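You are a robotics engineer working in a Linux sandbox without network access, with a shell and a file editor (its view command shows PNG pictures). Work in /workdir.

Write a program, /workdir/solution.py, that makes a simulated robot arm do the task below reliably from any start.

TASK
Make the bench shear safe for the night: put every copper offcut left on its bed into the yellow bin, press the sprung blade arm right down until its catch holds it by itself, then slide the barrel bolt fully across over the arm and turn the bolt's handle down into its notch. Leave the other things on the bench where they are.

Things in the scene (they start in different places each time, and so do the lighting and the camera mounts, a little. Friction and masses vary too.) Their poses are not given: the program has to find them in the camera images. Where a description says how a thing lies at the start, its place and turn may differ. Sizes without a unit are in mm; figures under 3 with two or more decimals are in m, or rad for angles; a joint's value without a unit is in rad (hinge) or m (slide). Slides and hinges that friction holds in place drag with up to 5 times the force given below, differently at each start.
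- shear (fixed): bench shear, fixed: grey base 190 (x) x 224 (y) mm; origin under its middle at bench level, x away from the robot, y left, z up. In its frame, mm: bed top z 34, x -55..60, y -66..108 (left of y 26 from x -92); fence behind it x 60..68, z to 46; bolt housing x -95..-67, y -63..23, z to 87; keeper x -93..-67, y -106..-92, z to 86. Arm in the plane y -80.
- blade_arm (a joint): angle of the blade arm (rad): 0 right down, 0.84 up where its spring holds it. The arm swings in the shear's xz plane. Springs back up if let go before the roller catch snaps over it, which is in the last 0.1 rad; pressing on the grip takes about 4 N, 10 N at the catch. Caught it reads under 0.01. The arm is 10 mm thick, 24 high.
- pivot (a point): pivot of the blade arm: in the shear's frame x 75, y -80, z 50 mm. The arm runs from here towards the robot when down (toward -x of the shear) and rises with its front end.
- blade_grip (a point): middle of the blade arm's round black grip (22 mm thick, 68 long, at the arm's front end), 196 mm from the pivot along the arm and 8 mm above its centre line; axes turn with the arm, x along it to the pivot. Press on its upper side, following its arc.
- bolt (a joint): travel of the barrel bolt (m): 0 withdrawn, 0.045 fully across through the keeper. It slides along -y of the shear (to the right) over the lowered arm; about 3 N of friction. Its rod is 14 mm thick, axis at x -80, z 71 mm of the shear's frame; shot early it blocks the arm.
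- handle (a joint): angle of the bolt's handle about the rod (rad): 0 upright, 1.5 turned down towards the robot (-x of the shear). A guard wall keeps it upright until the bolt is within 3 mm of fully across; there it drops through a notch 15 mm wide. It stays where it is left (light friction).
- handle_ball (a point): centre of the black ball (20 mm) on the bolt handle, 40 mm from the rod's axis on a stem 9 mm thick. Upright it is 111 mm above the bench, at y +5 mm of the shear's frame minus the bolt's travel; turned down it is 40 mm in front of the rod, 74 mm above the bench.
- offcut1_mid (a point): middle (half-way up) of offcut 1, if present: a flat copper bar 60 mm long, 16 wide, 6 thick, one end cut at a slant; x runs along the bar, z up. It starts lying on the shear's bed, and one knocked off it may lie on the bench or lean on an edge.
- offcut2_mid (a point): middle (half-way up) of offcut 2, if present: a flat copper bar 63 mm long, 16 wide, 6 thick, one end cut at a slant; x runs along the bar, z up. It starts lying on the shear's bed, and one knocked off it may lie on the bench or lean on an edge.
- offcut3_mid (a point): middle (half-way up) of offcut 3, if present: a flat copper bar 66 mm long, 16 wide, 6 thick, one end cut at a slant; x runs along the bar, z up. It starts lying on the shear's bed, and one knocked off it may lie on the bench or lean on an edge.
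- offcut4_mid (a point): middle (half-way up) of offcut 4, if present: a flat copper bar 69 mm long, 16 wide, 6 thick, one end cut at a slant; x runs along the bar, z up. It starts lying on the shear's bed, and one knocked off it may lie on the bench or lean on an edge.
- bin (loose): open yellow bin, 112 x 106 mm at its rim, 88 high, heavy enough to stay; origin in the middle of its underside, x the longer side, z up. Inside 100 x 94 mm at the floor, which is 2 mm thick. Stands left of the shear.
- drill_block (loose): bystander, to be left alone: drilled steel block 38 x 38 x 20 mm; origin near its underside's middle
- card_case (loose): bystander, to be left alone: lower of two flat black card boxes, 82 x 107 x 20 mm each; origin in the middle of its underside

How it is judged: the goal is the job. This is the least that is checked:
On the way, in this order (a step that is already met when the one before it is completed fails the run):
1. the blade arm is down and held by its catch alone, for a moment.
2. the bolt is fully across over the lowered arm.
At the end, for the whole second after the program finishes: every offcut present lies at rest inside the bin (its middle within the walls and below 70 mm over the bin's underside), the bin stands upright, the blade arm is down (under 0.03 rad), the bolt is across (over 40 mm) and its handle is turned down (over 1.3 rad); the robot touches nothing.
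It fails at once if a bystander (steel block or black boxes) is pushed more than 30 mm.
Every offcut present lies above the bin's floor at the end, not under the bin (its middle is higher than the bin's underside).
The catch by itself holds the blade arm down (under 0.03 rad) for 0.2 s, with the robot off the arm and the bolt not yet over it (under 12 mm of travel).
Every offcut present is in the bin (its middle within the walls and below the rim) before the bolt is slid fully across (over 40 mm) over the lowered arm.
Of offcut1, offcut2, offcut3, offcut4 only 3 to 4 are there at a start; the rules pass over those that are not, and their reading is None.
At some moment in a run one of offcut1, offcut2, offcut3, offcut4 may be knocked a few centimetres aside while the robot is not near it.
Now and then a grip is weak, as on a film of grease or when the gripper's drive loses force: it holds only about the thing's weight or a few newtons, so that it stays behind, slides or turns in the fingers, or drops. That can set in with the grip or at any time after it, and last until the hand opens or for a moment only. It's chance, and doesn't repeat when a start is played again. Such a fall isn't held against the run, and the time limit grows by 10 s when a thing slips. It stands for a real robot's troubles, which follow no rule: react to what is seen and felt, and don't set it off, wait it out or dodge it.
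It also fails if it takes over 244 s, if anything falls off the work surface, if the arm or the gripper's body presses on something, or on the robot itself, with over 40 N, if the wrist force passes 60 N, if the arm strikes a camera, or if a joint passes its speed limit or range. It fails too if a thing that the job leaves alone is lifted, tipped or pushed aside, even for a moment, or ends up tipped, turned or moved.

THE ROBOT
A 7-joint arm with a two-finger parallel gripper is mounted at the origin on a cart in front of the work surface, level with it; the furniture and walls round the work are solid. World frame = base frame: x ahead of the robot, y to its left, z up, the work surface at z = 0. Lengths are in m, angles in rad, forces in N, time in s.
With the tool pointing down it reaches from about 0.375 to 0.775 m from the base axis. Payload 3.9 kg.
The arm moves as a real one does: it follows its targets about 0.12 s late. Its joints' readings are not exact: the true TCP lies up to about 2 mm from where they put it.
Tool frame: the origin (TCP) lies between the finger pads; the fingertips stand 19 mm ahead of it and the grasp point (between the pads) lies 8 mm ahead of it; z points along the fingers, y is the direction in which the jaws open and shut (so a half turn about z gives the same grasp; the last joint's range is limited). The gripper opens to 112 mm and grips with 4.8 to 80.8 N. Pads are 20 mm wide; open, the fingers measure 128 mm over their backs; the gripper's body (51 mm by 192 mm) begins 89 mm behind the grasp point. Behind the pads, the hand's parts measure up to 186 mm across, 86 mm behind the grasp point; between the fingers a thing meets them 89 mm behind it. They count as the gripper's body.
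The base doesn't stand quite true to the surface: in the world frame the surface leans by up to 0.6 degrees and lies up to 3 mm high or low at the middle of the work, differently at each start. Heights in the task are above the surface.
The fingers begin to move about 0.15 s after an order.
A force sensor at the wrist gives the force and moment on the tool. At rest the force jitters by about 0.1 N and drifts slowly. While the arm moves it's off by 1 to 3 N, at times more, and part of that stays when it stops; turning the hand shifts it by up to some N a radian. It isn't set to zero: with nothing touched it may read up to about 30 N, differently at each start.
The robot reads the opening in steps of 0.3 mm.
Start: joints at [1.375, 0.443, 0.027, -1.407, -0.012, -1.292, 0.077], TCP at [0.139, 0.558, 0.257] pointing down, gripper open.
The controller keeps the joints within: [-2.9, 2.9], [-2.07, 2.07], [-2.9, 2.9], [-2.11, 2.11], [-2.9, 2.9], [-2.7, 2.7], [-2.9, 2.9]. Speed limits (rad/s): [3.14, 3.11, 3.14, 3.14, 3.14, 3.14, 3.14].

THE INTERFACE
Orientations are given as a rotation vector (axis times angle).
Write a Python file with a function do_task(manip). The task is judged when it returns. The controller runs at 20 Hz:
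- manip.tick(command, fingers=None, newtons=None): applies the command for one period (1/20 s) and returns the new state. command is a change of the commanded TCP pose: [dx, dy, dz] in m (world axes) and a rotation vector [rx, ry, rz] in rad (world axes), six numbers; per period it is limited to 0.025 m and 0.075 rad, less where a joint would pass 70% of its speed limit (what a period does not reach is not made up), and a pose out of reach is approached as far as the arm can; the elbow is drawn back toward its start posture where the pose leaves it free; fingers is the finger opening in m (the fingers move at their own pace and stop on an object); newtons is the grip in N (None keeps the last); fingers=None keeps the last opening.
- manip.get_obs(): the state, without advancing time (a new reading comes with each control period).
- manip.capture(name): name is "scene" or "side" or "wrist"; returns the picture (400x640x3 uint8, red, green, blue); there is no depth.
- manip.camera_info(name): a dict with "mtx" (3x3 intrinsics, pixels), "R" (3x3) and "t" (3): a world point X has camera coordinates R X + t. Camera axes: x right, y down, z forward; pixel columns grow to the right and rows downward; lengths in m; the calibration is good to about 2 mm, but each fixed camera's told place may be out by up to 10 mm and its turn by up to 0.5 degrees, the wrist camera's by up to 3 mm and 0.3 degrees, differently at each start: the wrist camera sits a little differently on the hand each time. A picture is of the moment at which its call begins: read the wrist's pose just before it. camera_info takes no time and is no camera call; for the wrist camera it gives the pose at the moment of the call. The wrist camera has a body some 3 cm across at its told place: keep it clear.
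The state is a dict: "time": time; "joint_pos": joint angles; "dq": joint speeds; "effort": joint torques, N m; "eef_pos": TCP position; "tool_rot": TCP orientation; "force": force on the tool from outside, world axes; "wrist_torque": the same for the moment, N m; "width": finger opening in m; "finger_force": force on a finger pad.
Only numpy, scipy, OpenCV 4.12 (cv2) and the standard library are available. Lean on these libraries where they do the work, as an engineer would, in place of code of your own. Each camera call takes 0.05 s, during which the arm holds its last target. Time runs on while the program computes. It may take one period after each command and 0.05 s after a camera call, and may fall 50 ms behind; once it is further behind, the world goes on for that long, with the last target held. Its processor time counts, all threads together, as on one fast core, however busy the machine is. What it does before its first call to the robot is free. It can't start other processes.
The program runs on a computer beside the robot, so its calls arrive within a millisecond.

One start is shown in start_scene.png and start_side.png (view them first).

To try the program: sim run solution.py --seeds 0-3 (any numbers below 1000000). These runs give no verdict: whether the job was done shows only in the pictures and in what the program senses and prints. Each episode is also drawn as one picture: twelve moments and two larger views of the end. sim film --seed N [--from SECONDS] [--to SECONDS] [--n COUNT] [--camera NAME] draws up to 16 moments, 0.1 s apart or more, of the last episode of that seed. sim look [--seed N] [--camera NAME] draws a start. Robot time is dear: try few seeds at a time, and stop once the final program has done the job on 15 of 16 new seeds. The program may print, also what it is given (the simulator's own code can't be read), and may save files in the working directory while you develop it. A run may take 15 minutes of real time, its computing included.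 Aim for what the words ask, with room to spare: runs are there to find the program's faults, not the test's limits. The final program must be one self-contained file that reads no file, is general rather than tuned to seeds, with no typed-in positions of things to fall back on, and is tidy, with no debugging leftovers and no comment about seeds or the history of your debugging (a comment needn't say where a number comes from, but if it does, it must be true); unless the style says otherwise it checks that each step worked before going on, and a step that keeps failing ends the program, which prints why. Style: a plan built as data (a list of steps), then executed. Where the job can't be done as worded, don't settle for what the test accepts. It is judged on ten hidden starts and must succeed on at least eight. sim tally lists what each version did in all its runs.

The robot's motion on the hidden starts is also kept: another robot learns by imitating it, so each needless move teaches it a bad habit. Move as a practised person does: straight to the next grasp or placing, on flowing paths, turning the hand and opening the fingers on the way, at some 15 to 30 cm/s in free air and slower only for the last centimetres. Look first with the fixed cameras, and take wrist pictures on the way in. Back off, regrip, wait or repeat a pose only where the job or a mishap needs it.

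```bash
cd /workdir; ls -la; sim --help; nproc; python3 -c "import scipy,numpy;print(scipy.__version__,numpy.__version__)"; pip list 2>/dev/null
```

View /workdir/start_scene.png

View /workdir/start_side.png

```text
total 740
drwxr-xr-x  3 agent agent   4096 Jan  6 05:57 .
drwxr-xr-x 23 root  root    4096 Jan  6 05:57 ..
drwxr-xr-x  2 agent agent   4096 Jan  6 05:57 pics
-rw-r--r--  1 agent agent 424635 Jan  1  1970 start_scene.png
-rw-r--r--  1 agent agent 315934 Jan  1  1970 start_side.png
usage: sim [-h] {run,look,film,tally} ...

positional arguments:
  {run,look,film,tally}

options:
  -h, --help            show this help message and exit
4
1.16.1 2.3.5
```

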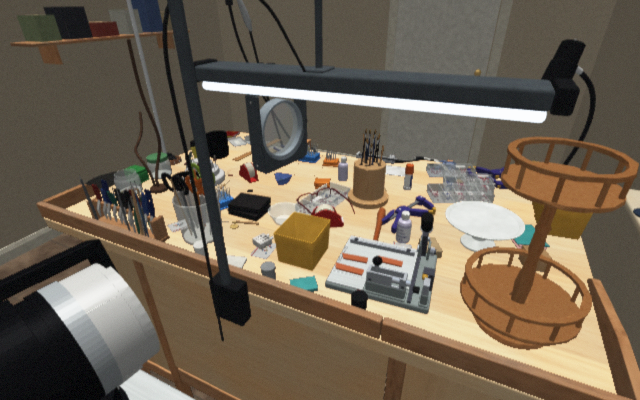

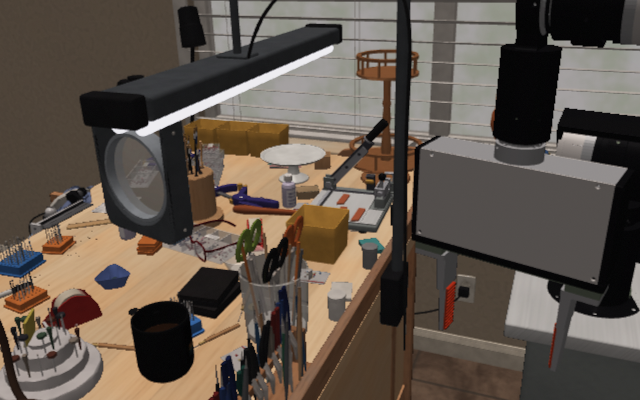

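```bash
cd /workdir; for c in run look film tally; do sim $c --help; done; ls pics; sim tally
```

```bash
cd /workdir; mkdir -p d; cat > probe.py <<'E'
import numpy as np, cv2, pickle, time
def do_task(m):
    o=m.get_obs(); print(o)
    D={'obs':o}
    for n in ['scene','side','wrist']:
        D[n]=(m.camera_info(n),m.capture(n)); c=D[n][0]
        print(n,c, -np.array(c['R']).T@c['t'])
    import glob
    k=len(glob.glob('d/p*.pkl'))
    pickle.dump(D,open('d/p%d_%d.pkl'%(k,int(D['scene'][1].sum())%1000),'wb'))
E
sim run probe.py --seeds 0; ls d pics
```

```text
usage: sim run [-h] [--seeds SEEDS] [--film] program

positional arguments:
  program

options:
  -h, --help     show this help message and exit
  --seeds SEEDS
  --film
usage: sim look [-h] [--seed SEED] [--camera CAMERA]

options:
  -h, --help       show this help message and exit
  --seed SEED
  --camera CAMERA
usage: sim film [-h] [--seed SEED] [--from START] [--to STOP] [--n N]
                [--camera CAMERA]

options:
  -h, --help       show this help message and exit
  --seed SEED
  --from START
  --to STOP
  --n N
  --camera CAMERA
usage: sim tally [-h] [program]

positional arguments:
  program

options:
  -h, --help  show this help message and exit
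no runs yet
```

```text
seed 0: ran (1.45 s)
  peaks (forces smoothed over 0.04 s; joint_speed as a share of its limit): {'wrist_N': 0.03, 'joint_speed': 0.0}
  printed:
    {'time': 0.0, 'joint_pos': array([ 1.37489909,  0.44352557,  0.02748771, -1.40802625, -0.01210118,
           -1.29160153,  0.07700257]), 'dq': array([-0.00238197, -0.00098213, -0.00180601, -0.0004215 ,  0.00102035,
            0.0044247 ,  0.00043723]), 'effort': array([-2.85293484e-02, -4.11719919e+01, -1.50819084e+00,  1.29857215e+01,
           -7.15553922e-01, -9.02910223e-03,  1.22170296e-02]), 'eef_pos': array([0.13921678, 0.55754238, 0.25682988]), 'tool_rot': array([ 2.47532515e+00,  1.93319245e+00, -1.79320038e-03]), 'force': array([ 2.53402244,  4.88900062, -8.19026288]), 'wrist_torque': array([ 0.12294643, -0.15696142, -0.05806498]), 'finger_force': 0.0, 'width': 0.111969}
    scene {'mtx': array([[352.18672264,   0.        , 315.49105362],
           [  0.        , 352.18672264, 201.86355636],
           [  0.        ,   0.        ,   1.        ]]), 'R': array([[ 0.44687079, -0.89385519, -0.03646101],
           [-0.47929709, -0.20480639, -0.85342173],
           [ 0.75536799,  0.3988449 , -0.51994418]]), 't': array([-0.2827032 ,  0.38094323,  0.49221416])} [-0.06288604 -0.37099322  0.57072148]
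    side {'mtx': array([[606.6204205 ,   0.        , 324.96414915],
           [  0.        , 606.6204205 , 192.19062218],
           [  0.        ,   0.        ,   1.        ]]), 'R': array([[-0.92594018, -0.37742217, -0.01368557],
           [-0.13192853,  0.3571929 , -0.92466648],
           [ 0.35387802, -0.85438033, -0.38053201]]), 't': array([0.51947506, 0.20921131, 1.15380336])} [0.10029812 1.1071195  0.63961911]
    wrist {'mtx': array([[305.91374578,   0.        , 318.07908155],
           [  0.        , 305.91374578, 203.73302033],
           [  0.        ,   0.        ,   1.        ]]), 'R': array([[ 9.69948153e-01, -2.43311676e-01,  9.41783987e-05],
           [-2.37475459e-01, -9.46597997e-01,  2.18077141e-01],
           [-5.29715654e-02, -2.11545885e-01, -9.75931530e-01]]), 't': array([-0.00505843,  0.532312  ,  0.55801796])} [0.16087654 0.6207011  0.42850272]
1 run
d:
p0_277.pkl

pics:
```

```bash
cd /workdir; for s in 1 2 3; do sim look --seed $s; done; sim look --seed 1 --camera wrist; sim look --seed 1 --camera foo; ls . pics; python3 -c "
import pickle,cv2,glob
D=pickle.load(open(glob.glob('d/*.pkl')[0],'rb'))
cv2.imwrite('d/w.png',D['wrist'][1][...,::-1])
cv2.imwrite('d/s.png',cv2.resize(D['scene'][1][170:340,230:500,::-1],None,fx=5,fy=5,interpolation=cv2.INTER_CUBIC))
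cv2.imwrite('d/t.png',cv2.resize(D['side'][1][100:290,240:460,::-1],None,fx=5,fy=5,interpolation=cv2.INTER_CUBIC))
"
```

View /workdir/d/s.png

View /workdir/d/t.png

View /workdir/d/w.png

```text
picture: /workdir/pics/look_1.png
picture: /workdir/pics/look_2.png
picture: /workdir/pics/look_3.png
picture: /workdir/pics/look_4.png
.:
d
pics
probe.py
start_scene.png
start_side.png

pics:
look_1.png
look_2.png
look_3.png
look_4.png
refused: cameras: scene, side, wrist
```

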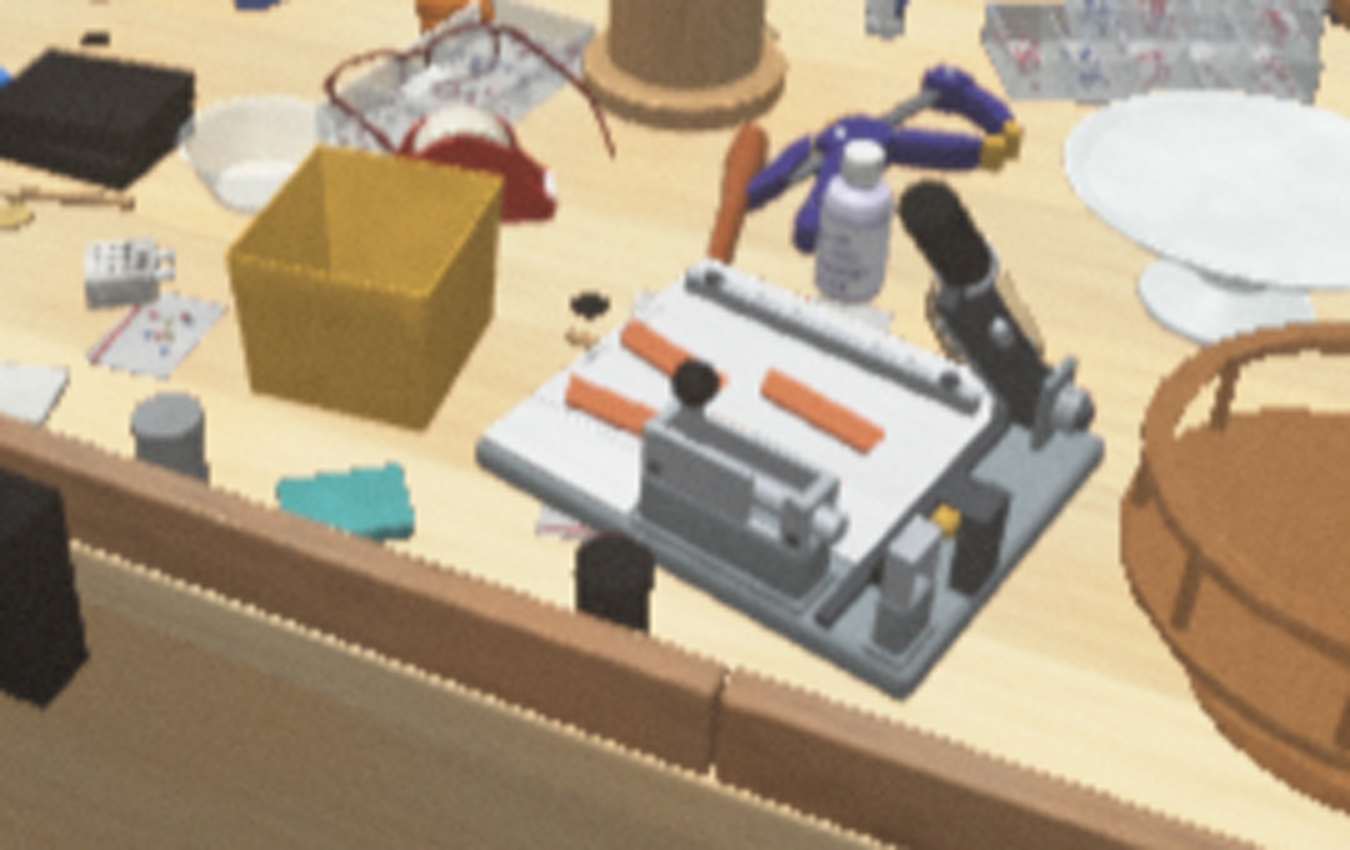

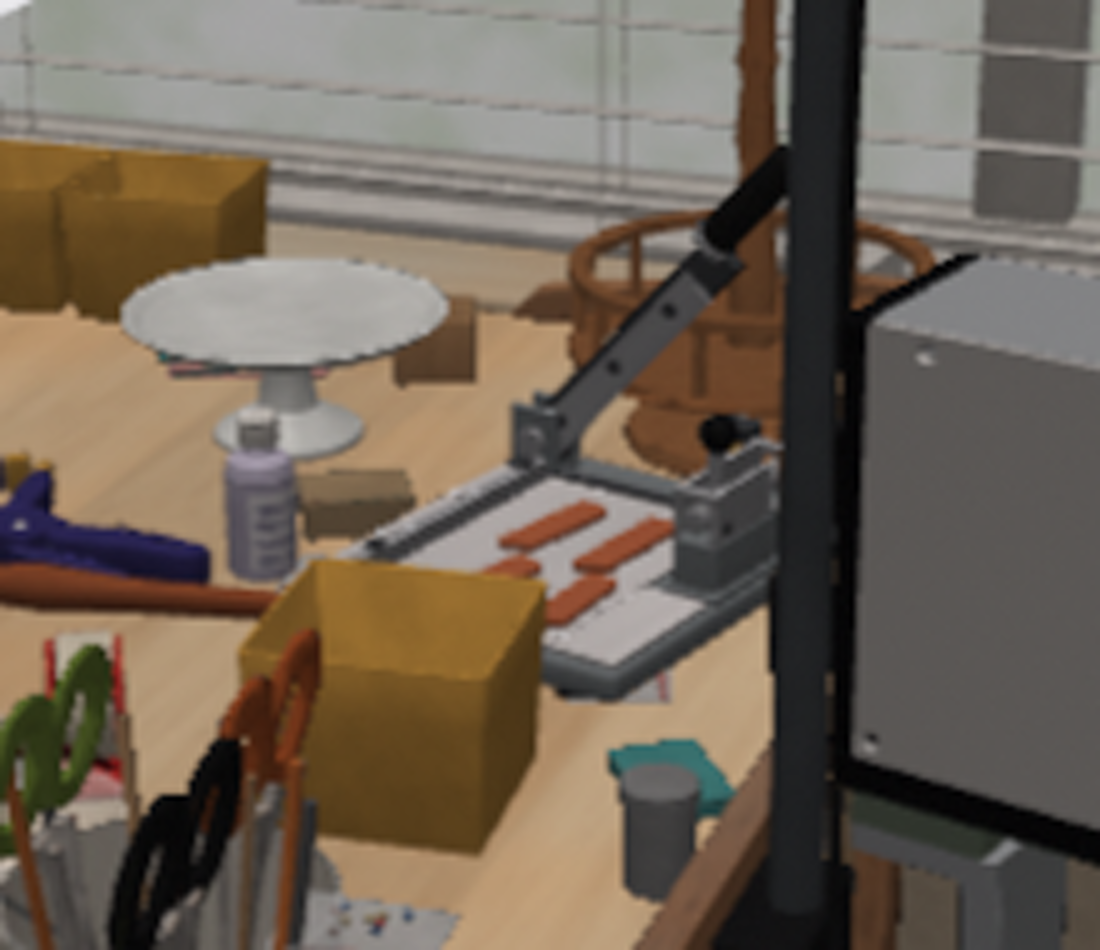

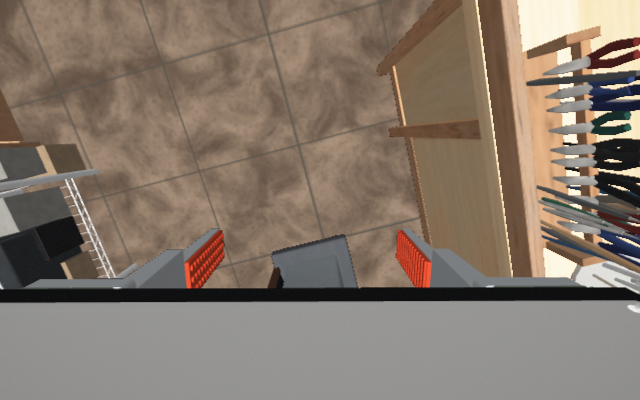

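View /workdir/pics/look_1.png

View /workdir/pics/look_2.png

View /workdir/pics/look_3.png

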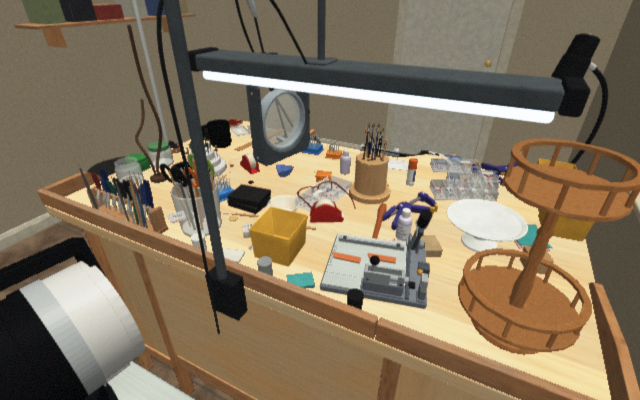

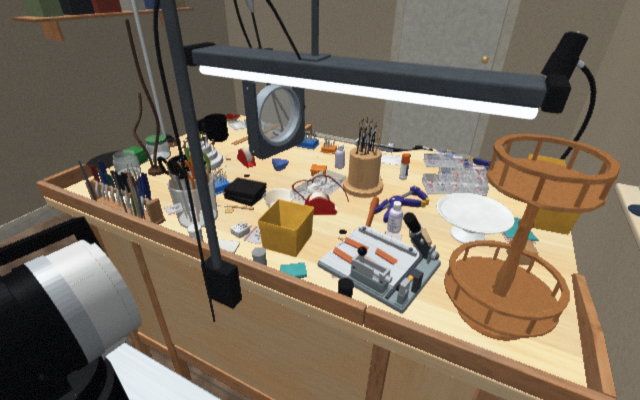

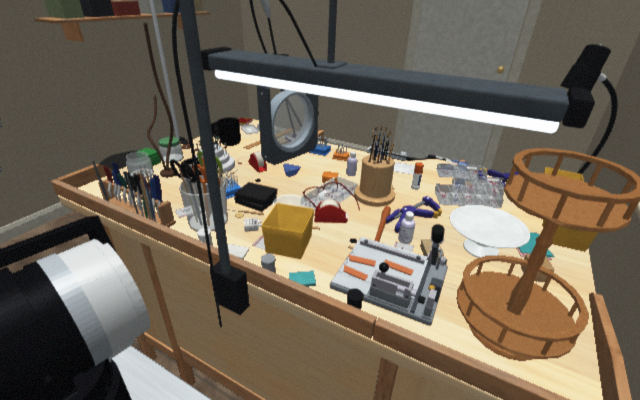

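```bash
cd /workdir; python3 -c "
import pickle,cv2,glob
D=pickle.load(open(glob.glob('d/*.pkl')[0],'rb'))
for n in ['scene','side']:
  im=cv2.resize(D[n][1][...,::-1],None,fx=2.5,fy=2.5,interpolation=cv2.INTER_CUBIC)
  for x in range(0,640,40): cv2.putText(im,str(x),(int(x*2.5),12),0,.45,(0,255,0)); cv2.line(im,(int(x*2.5),0),(int(x*2.5),20),(0,255,0))
  for y in range(0,400,40): cv2.putText(im,str(y),(0,int(y*2.5)),0,.45,(0,255,0))
  cv2.imwrite('d/%s.png'%n,im)
"
```

View /workdir/d/scene.png

View /workdir/d/side.png

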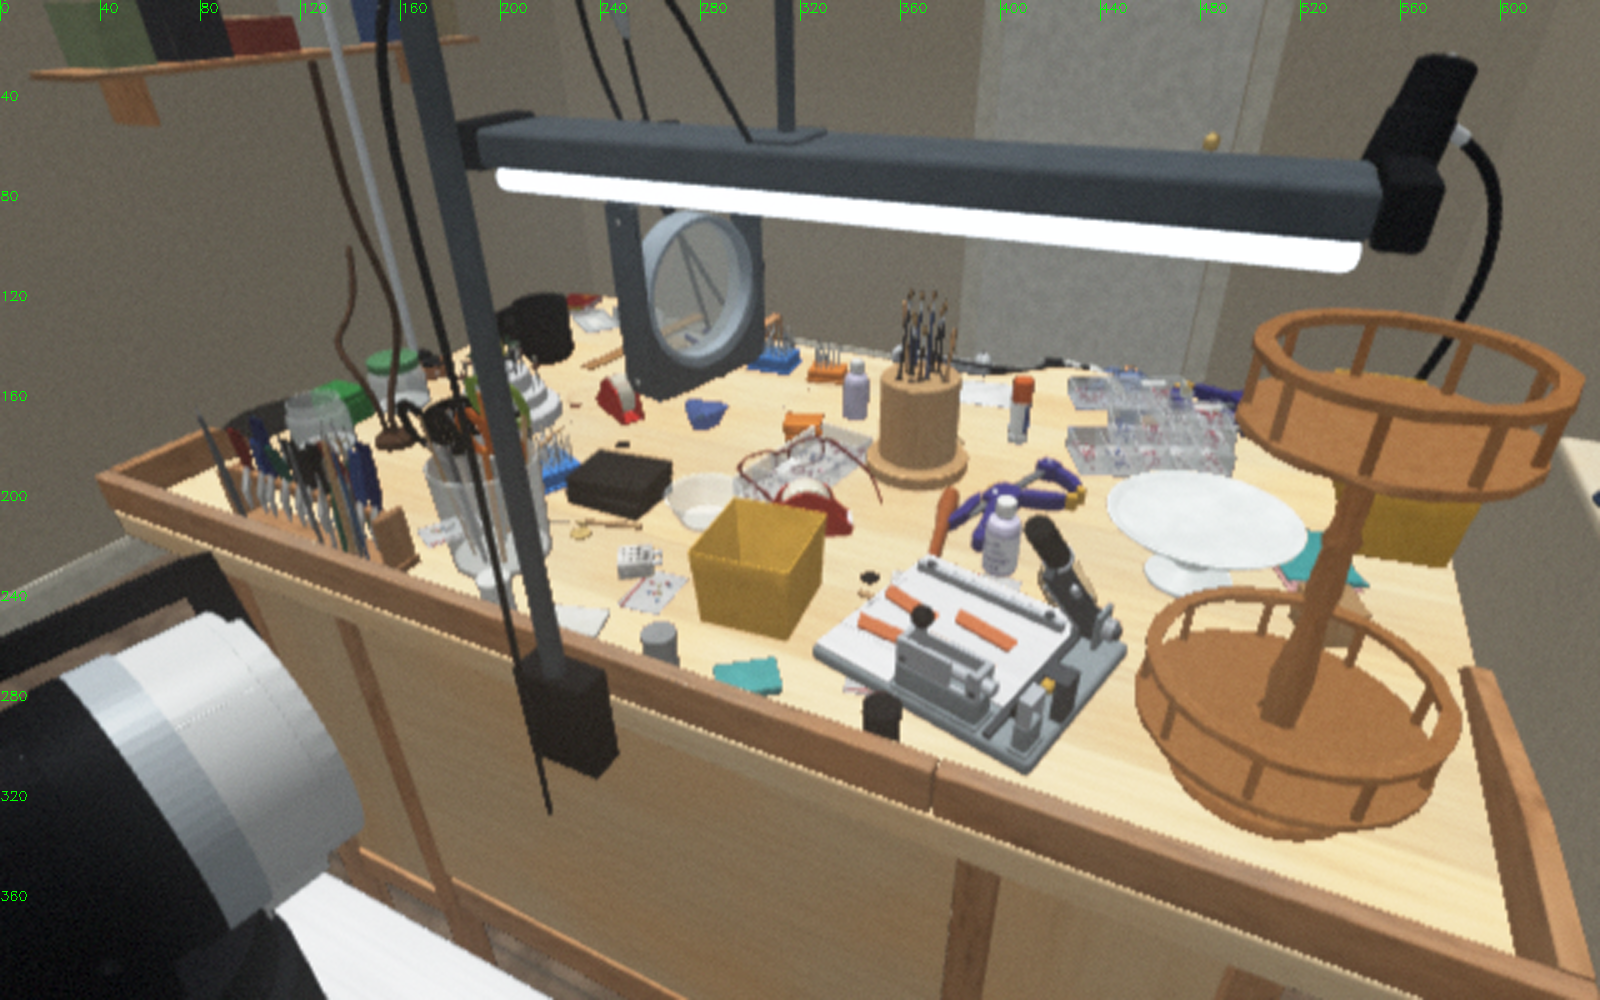

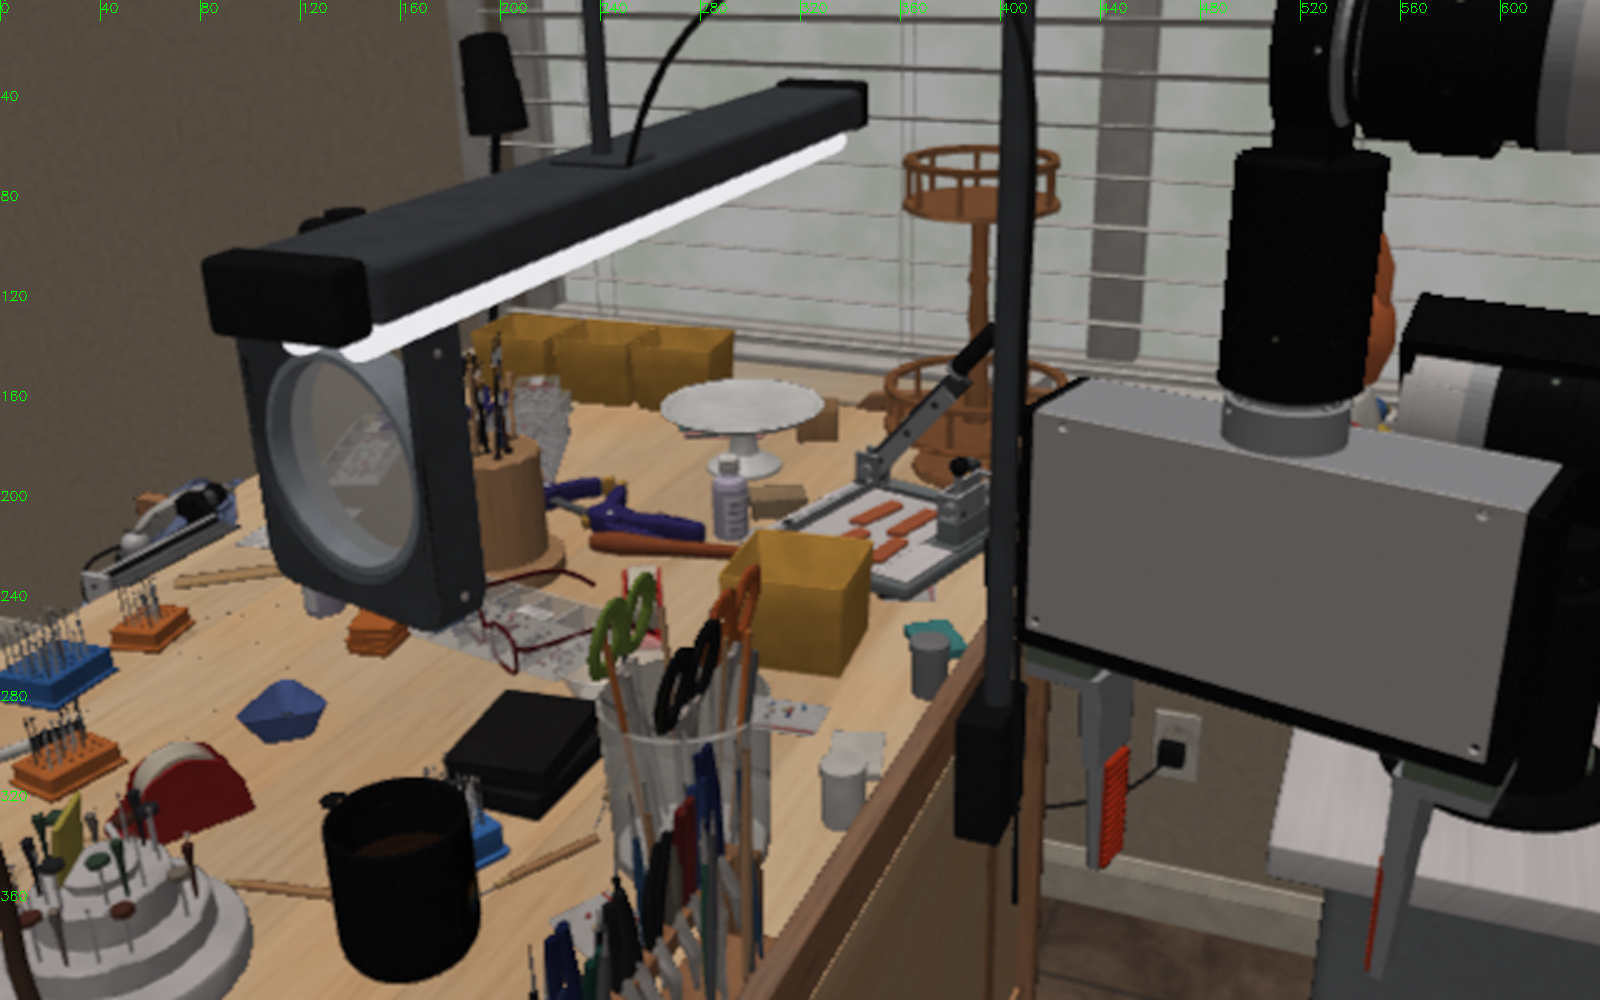

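```bash
cd /workdir; cat > tri.py <<'E'
import pickle,cv2,glob,numpy as np
np.set_printoptions(precision=3,suppress=True)
D=pickle.load(open(glob.glob('d/p0*.pkl')[0],'rb'))
def ray(c,uv):
    R=c['R'];o=-R.T@c['t'];d=R.T@np.linalg.solve(c['mtx'],[*uv,1]);return o,d/np.linalg.norm(d)
def tri(a,b):
    A=0;B=0;rs=[ray(D['scene'][0],np.array(a)/2.5-.3),ray(D['side'][0],np.array(b)/2.5-.3)]
    for o,d in rs:
        P=np.eye(3)-np.outer(d,d);A=A+P;B=B+P@o
    X=np.linalg.solve(A,B);return X,np.linalg.norm(np.cross(X-rs[0][0],rs[0][1]))
for n,a,b in [('post base',(551,672),(998,705)),('tube L',(500,178),(352,352)),('tube R',(1350,258),(842,142)),('stem',(787,130),(600,152)),('carousel top',(1415,360),(982,162)),('ball',(922,616),(960,466)),('bottle top',(1006,500),(729,460)),('mag bot',(660,398),(440,630)),('cake',(1205,520),(742,402)),('greycan',(659,630),(930,640)),('pivot',(1095,622),(872,466)),('scissor',(500,378),(745,570))]:
    print(n,*tri(a,b))
def pl(uv,z):
    o,d=ray(D['scene'][0],np.array(uv)/2.5-.3);return o+d*(z-o[2])/d[2]
for uv in [(690,551),(737,499),(826,511),(789,568)]:print('bin',pl(uv,.088))
for uv in [(815,648),(1026,765),(1126,645)]:print('base',pl(uv,.012))
print('blackcan',pl((882,702),.05),'rail',pl((935,760),.03))
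print(tri((425,0),(1018,0)))
E
python3 tri.py
```

```text
post base [0.366 0.109 0.033] 0.005618192228403764
tube L [0.708 0.387 0.372] 0.01134071441844497
tube R [ 0.705 -0.444  0.362] 0.00964864456670506
stem [0.728 0.034 0.432] 0.009810266461832138
carousel top [ 0.558 -0.48   0.343] 0.009407242385864179
ball [ 0.491 -0.195  0.102] 0.006685723700824201
bottle top [ 0.74  -0.202  0.075] 0.009435751939196888
mag bot [0.773 0.255 0.1  ] 0.010682383082185583
cake [ 0.812 -0.395  0.062] 0.004826949114799393
greycan [0.443 0.043 0.043] 0.007075847282734369
pivot [ 0.626 -0.32   0.037] 0.0066390350103430655
scissor [0.514 0.264 0.214] 0.025952738790950072
bin [0.523 0.051 0.088]
bin [0.628 0.057 0.088]
bin [ 0.643 -0.041  0.088]
bin [ 0.537 -0.051  0.088]
base [ 0.523 -0.083  0.012]
base [ 0.462 -0.301  0.012]
base [ 0.647 -0.35   0.012]
blackcan [ 0.444 -0.182  0.05 ] rail [ 0.42  -0.237  0.03 ]
(array([0.372, 0.086, 0.557]), np.float64(0.006306718754738162))
```

```bash
cd /workdir; cat > probe.py <<'E'
import numpy as np, cv2, pickle, time
from scipy.spatial.transform import Rotation as Ro
from scipy.interpolate import PchipInterpolator
def RR(yaw): return Ro.from_euler('z',yaw)*Ro.from_euler('x',np.pi)
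def do_task(m):
    o=m.get_obs(); L=[];P=[]
    def snap(ns):
        for n in ns:
            ob=m.get_obs(); P.append((n,m.camera_info(n),m.capture(n),ob))
    snap(['scene','side','wrist'])
    st={'p':o['eef_pos'].copy(),'R':Ro.from_rotvec(o['tool_rot'])}
    def go(pts,T,f=None):
        x=st['R'].apply([1,0,0]); pts=np.array([[*st['p'],np.degrees(np.arctan2(x[1],x[0]))]]+pts)
        s=np.r_[0,np.cumsum(np.linalg.norm(np.diff(pts*[1,1,1,.002],axis=0),axis=1)+1e-6)];c=PchipInterpolator(s/s[-1],pts)
        n=int(T*20)
        for i in range(1,n+9):
            u=min(i/n,1);q=c(u*u*(3-2*u));R=RR(np.radians(q[3]))
            ob=m.tick(np.r_[q[:3]-st['p'],(R*st['R'].inv()).as_rotvec()],f);st['p']=q[:3];st['R']=R;L.append((q,ob))
            if np.linalg.norm(ob['force']-o['force'])>20: raise RuntimeError('force %s'%ob)
    try:
        go([[.16,.33,.33,65],[.20,.17,.37,50]],2.5);snap(['scene','side','wrist'])
        go([[.24,.06,.37,35]],1.2);snap(['scene','side','wrist'])
        go([[.25,-.08,.37,20]],1.2);snap(['scene','side','wrist'])
        go([[.36,-.16,.30,20]],1.5);snap(['scene','side','wrist'])
        go([[.46,-.17,.26,80]],1.5);snap(['scene','side','wrist'])
        go([[.53,-.17,.17,85]],1.5,.034);snap(['scene','side','wrist'])
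        go([[.55,-.14,.12,85]],1.,.034);snap(['scene','side','wrist'])
        go([[.55,-.09,.14,85]],1.,0);snap(['scene','side','wrist'])
    finally:
        pickle.dump((L,P),open('d/survey.pkl','wb'))
        for q,ob in L[::6]: print(round(ob['time'],2),q.round(3),ob['eef_pos'].round(4),ob['joint_pos'].round(2),ob['force'].round(1))
E
sim run probe.py --seeds 0 --film
```

```text
seed 0: stopped at 0.96 s: the arm or the gripper's body pressed on something with over 40 N (arm upper2 on folding_screen_c5) (0.96 s)
  peaks (forces smoothed over 0.04 s; joint_speed as a share of its limit): {'wrist_N': 5.14, 'joint_speed': 0.14}
  printed:
    0.2 [ 0.139  0.557  0.257 75.968] [0.1392 0.5575 0.2568] [ 1.37  0.44  0.03 -1.41 -0.01 -1.29  0.08] [ 2.4  4.9 -8.3]
    0.5 [ 0.139  0.537  0.264 75.442] [0.1395 0.5476 0.2605] [ 1.37  0.42  0.02 -1.43 -0.01 -1.29  0.08] [ 2.5  5.5 -8.2]
    0.8 [ 0.142  0.492  0.28  73.889] [0.1417 0.5102 0.2744] [ 1.38  0.34 -0.   -1.51  0.   -1.29  0.07] [ 2.1  5.4 -8.7]
seed 0 drawn, picture: /workdir/pics/film_2_0.png
1 run
```

View /workdir/pics/film_2_0.png

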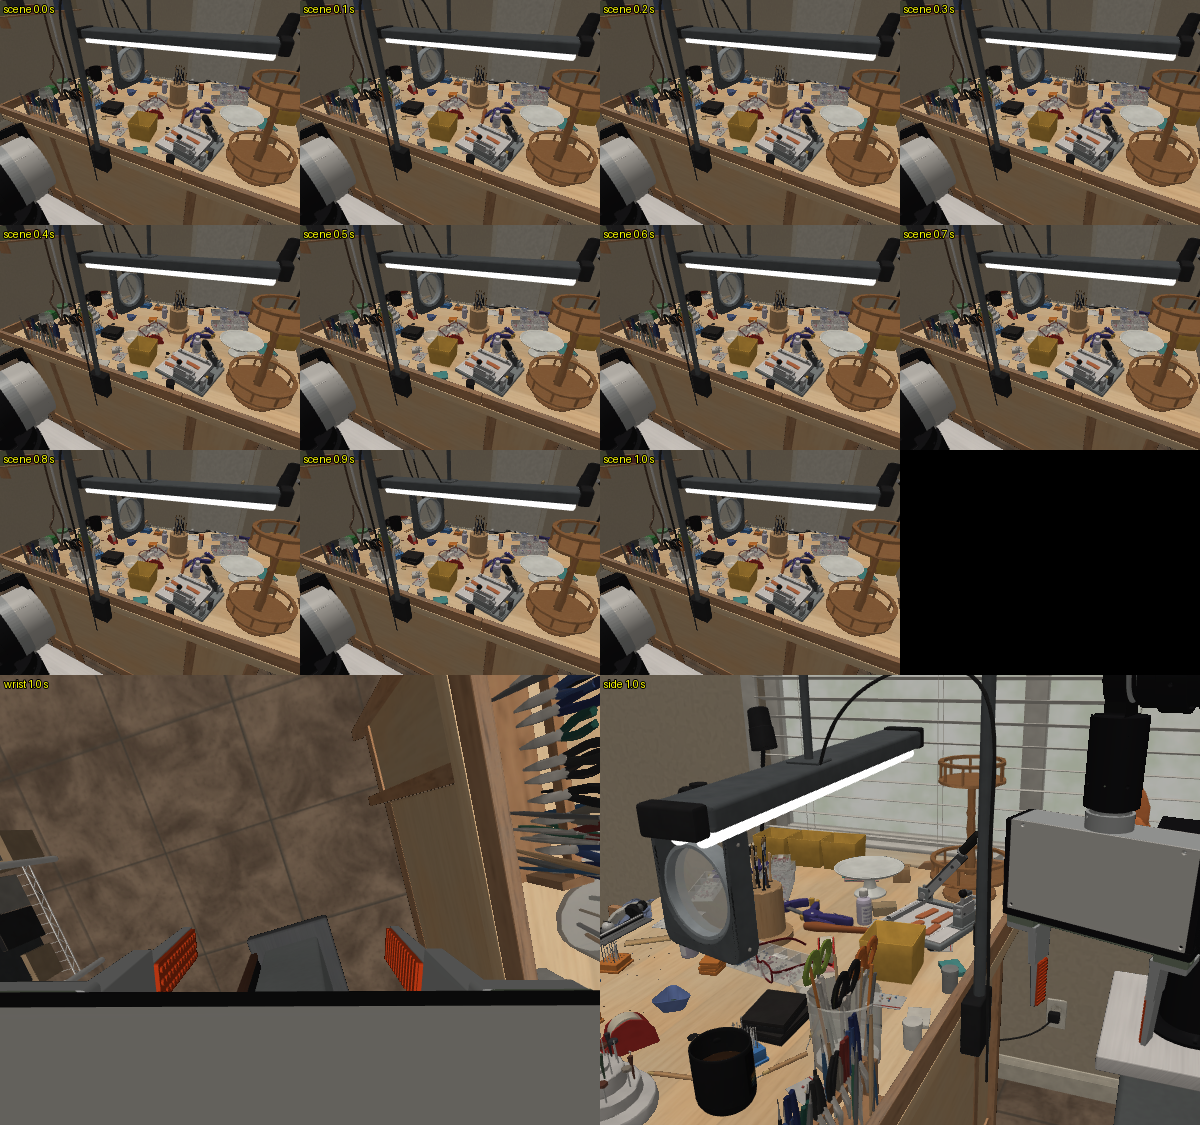

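```bash
cd /workdir; cp d/survey.pkl d/s0.pkl; cat > probe.py <<'E'
import numpy as np, cv2, pickle, time
from scipy.spatial.transform import Rotation as Ro
def RR(yaw): return Ro.from_euler('z',yaw)*Ro.from_euler('x',np.pi)
def do_task(m):
    o=m.get_obs(); L=[];P=[]
    def snap(ns):
        for n in ns:
            ob=m.get_obs(); P.append((n,m.camera_info(n),m.capture(n),ob))
    st={'p':o['eef_pos'].copy(),'R':Ro.from_rotvec(o['tool_rot'])}
    C=.3
    W0=st['p']-st['R'].apply([0,0,C])
    def go(W,yaw,tilt,T):
        R1=RR(np.radians(yaw))*Ro.from_euler('y',np.radians(tilt));R0=st['R'];Wa=st['p']-R0.apply([0,0,C])
        n=int(T*20)
        for i in range(1,n+6):
            u=min(i/n,1);u=u*u*(3-2*u);R=Ro.from_rotvec((R1*R0.inv()).as_rotvec()*u)*R0
            p=Wa+(W-Wa)*u+R.apply([0,0,C])
            ob=m.tick(np.r_[p-st['p'],(R*st['R'].inv()).as_rotvec()]);st['p']=p;st['R']=R;L.append((np.r_[p,R.as_rotvec()],ob))
        snap(['scene','side','wrist'])
    try:
        W=W0+[.03,.02,0]
        go(W,150,0,1.8)
        go(W,215,0,1.6)
        go(W,225,35,1.5)
        go(W,240,65,1.5)
        go(W,225,0,1.8)
        go(W,76,0,3.5)
        go(W,0,0,2)
        go(W,-50,30,2)
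    finally:
        pickle.dump((L,P),open('d/survey.pkl','wb'))
        for q,ob in L[::12]: print(round(ob['time'],2),q.round(3),ob['eef_pos'].round(4),ob['joint_pos'].round(2),ob['force'].round(1))
E
sim run probe.py --seeds 0
cat > mont.py <<'E'
import pickle,sys,cv2,numpy as np
L,P=pickle.load(open(sys.argv[1],'rb'))
for n in ['wrist','scene','side']:
    I=[p[2][...,::-1] for p in P if p[0]==n]
    while len(I)%3:I.append(I[0]*0)
    cv2.imwrite('d/m_%s.png'%n,np.vstack([np.hstack(I[i:i+3]) for i in range(0,len(I),3)]))
E
python3 mont.py d/survey.pkl
```

View /workdir/d/m_wrist.png

```text
seed 0: ran (20.2 s)
  peaks (forces smoothed over 0.04 s; joint_speed as a share of its limit): {'wrist_N': 0.72, 'joint_speed': 0.33}
  printed:
    0.05 [ 1.390e-01  5.580e-01  2.570e-01  2.472e+00  1.937e+00 -2.000e-03] [0.1392 0.5575 0.2568] [ 1.37  0.44  0.03 -1.41 -0.01 -1.29  0.08] [ 2.5  4.9 -8.2]
    0.65 [ 1.480e-01  5.640e-01  2.570e-01  2.061e+00  2.370e+00 -1.000e-03] [0.1442 0.5618 0.2574] [ 1.33  0.44  0.08 -1.4  -0.03 -1.29 -0.19] [ 2.   5.4 -8.2]
    1.25 [ 0.163  0.573  0.257  1.24   2.886 -0.   ] [0.1586 0.5717 0.2604] [ 1.25  0.45  0.18 -1.38 -0.08 -1.31 -0.79] [ 1.8  4.8 -8.2]
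    1.85 [0.169 0.578 0.257 0.813 3.035 0.   ] [0.1675 0.5781 0.2603] [ 1.21  0.46  0.22 -1.36 -0.1  -1.32 -1.18] [ 2.2  4.5 -8.3]
    2.6 [0.169 0.578 0.257 0.541 3.095 0.   ] [0.1699 0.5781 0.2575] [ 1.22  0.47  0.2  -1.35 -0.09 -1.32 -1.29] [ 2.1  4.1 -8.2]
    3.2 [ 0.169  0.578  0.257  0.395 -3.117 -0.   ] [0.1671 0.581  0.2549] [ 1.18  0.47  0.27 -1.36 -0.12 -1.32 -1.83] [ 1.6  3.9 -8.3]
    3.8 [ 0.169  0.578  0.257  0.945 -2.996 -0.   ] [0.1671 0.5809 0.254 ] [ 1.16  0.47  0.3  -1.37 -0.13 -1.33 -2.27] [ 2.1  3.9 -8.1]
    4.55 [ 0.15   0.561  0.258  0.955 -2.911  0.049] [0.1593 0.5686 0.2585] [ 1.17  0.47  0.27 -1.36 -0.09 -1.36 -2.33] [ 2.8  4.8 -8.7]
    5.15 [ 0.079  0.493  0.284  0.978 -2.559  0.226] [0.0909 0.5058 0.2801] [ 1.16  0.48  0.29 -1.32  0.09 -1.64 -2.42] [ 0.7  3.6 -9.1]
    5.75 [ 0.048  0.456  0.311  0.98  -2.365  0.309] [0.0475 0.4572 0.3126] [ 1.14  0.49  0.31 -1.29  0.22 -1.86 -2.47] [ 2.2  3.7 -7.6]
    6.5 [ 0.04   0.433  0.328  0.995 -2.268  0.377] [0.0443 0.4431 0.3211] [ 1.14  0.51  0.3  -1.28  0.24 -1.92 -2.48] [ 1.3  4.1 -8.3]
    7.1 [ 0.031  0.367  0.395  1.028 -1.945  0.578] [0.0298 0.3786 0.3812] [ 1.14  0.52  0.31 -1.26  0.33 -2.21 -2.52] [ 2.4  4.3 -7.2]
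    7.7 [ 0.033  0.342  0.43   1.036 -1.794  0.66 ] [0.0326 0.3432 0.4301] [ 1.14  0.53  0.32 -1.25  0.39 -2.41 -2.54] [ 2.3  4.2 -7.7]
    8.45 [ 0.042  0.368  0.384  1.075 -1.972  0.583] [0.0389 0.359  0.4026] [ 1.15  0.53  0.3  -1.25  0.33 -2.31 -2.57] [ 1.3  3.6 -7.1]
    9.05 [ 0.098  0.476  0.284  1.167 -2.496  0.299] [0.0845 0.4537 0.2969] [ 1.19  0.52  0.23 -1.28  0.12 -1.85 -2.61] [ 1.2  3.  -7.5]
    9.65 [ 0.165  0.573  0.257  1.201 -2.882  0.017] [0.1582 0.5628 0.2549] [ 1.26  0.5   0.14 -1.32 -0.03 -1.4  -2.55] [ 2.8  3.5 -8.1]
    10.4 [ 0.169  0.578  0.257 -1.167  2.917  0.   ] [0.17   0.5781 0.2575] [ 1.28  0.49  0.11 -1.33 -0.05 -1.33 -2.53] [ 1.8  4.1 -8.2]
    11.0 [ 0.169  0.578  0.257 -0.685  3.066  0.   ] [0.1698 0.5761 0.2609] [ 1.32  0.49  0.05 -1.32 -0.03 -1.33 -2.3 ] [ 2.1  3.9 -8.4]
    11.6 [0.169 0.578 0.257 0.204 3.135 0.   ] [0.17   0.5767 0.2608] [ 1.38  0.51 -0.05 -1.3   0.02 -1.33 -1.8 ] [ 1.6  4.3 -8.2]
    12.2 [0.169 0.578 0.257 1.211 2.899 0.   ] [0.1703 0.5777 0.2608] [ 1.44  0.53 -0.15 -1.28  0.08 -1.33 -1.18] [ 2.1  4.3 -7.7]
    12.8 [0.169 0.578 0.257 2.009 2.415 0.   ] [0.1704 0.5779 0.2608] [ 1.48  0.55 -0.22 -1.27  0.12 -1.33 -0.59] [ 1.9  5.1 -8.2]
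    13.4 [0.169 0.578 0.257 2.422 2.    0.   ] [0.1705 0.5779 0.2607] [ 1.5   0.56 -0.25 -1.26  0.13 -1.33 -0.18] [ 2.5  5.  -8.2]
    14.15 [0.169 0.578 0.257 2.478 1.931 0.   ] [0.1695 0.579  0.2556] [ 1.47  0.56 -0.2  -1.26  0.11 -1.33 -0.05] [ 2.4  5.3 -8.1]
    14.75 [0.169 0.578 0.257 2.759 1.502 0.   ] [0.1711 0.5777 0.2575] [ 1.46  0.55 -0.19 -1.27  0.1  -1.33  0.18] [ 2.8  4.7 -8.2]
    15.35 [0.169 0.578 0.257 3.073 0.654 0.   ] [0.1722 0.5752 0.2599] [ 1.49  0.56 -0.25 -1.26  0.13 -1.34  0.72] [ 3.1  4.4 -8.6]
    15.95 [0.169 0.578 0.257 3.141 0.033 0.   ] [0.1722 0.5751 0.2598] [ 1.51  0.57 -0.28 -1.25  0.15 -1.34  1.17] [ 3.1  4.7 -8.3]
    16.7 [ 0.173  0.576  0.257  3.135 -0.037  0.021] [0.1706 0.5776 0.2567] [ 1.49  0.56 -0.23 -1.26  0.12 -1.34  1.27] [ 2.6  4.7 -8.2]
    17.3 [ 0.216  0.547  0.262  3.016 -0.457  0.263] [0.2088 0.557  0.2653] [ 1.51  0.56 -0.26 -1.26  0.   -1.35  1.52] [ 2.2  4.6 -8.1]
    17.9 [ 0.256  0.493  0.282  2.748 -0.969  0.557] [0.2521 0.5026 0.2797] [ 1.56  0.6  -0.35 -1.26 -0.14 -1.46  1.89] [ 3.1  4.8 -8.2]
    18.5 [ 0.266  0.463  0.297  2.574 -1.2    0.69 ] [0.267  0.4638 0.2977] [ 1.58  0.62 -0.39 -1.26 -0.22 -1.57  2.13] [ 2.5  3.9 -8. ]
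seed 0 drawn, picture: /workdir/pics/film_3_0.png
1 run
```

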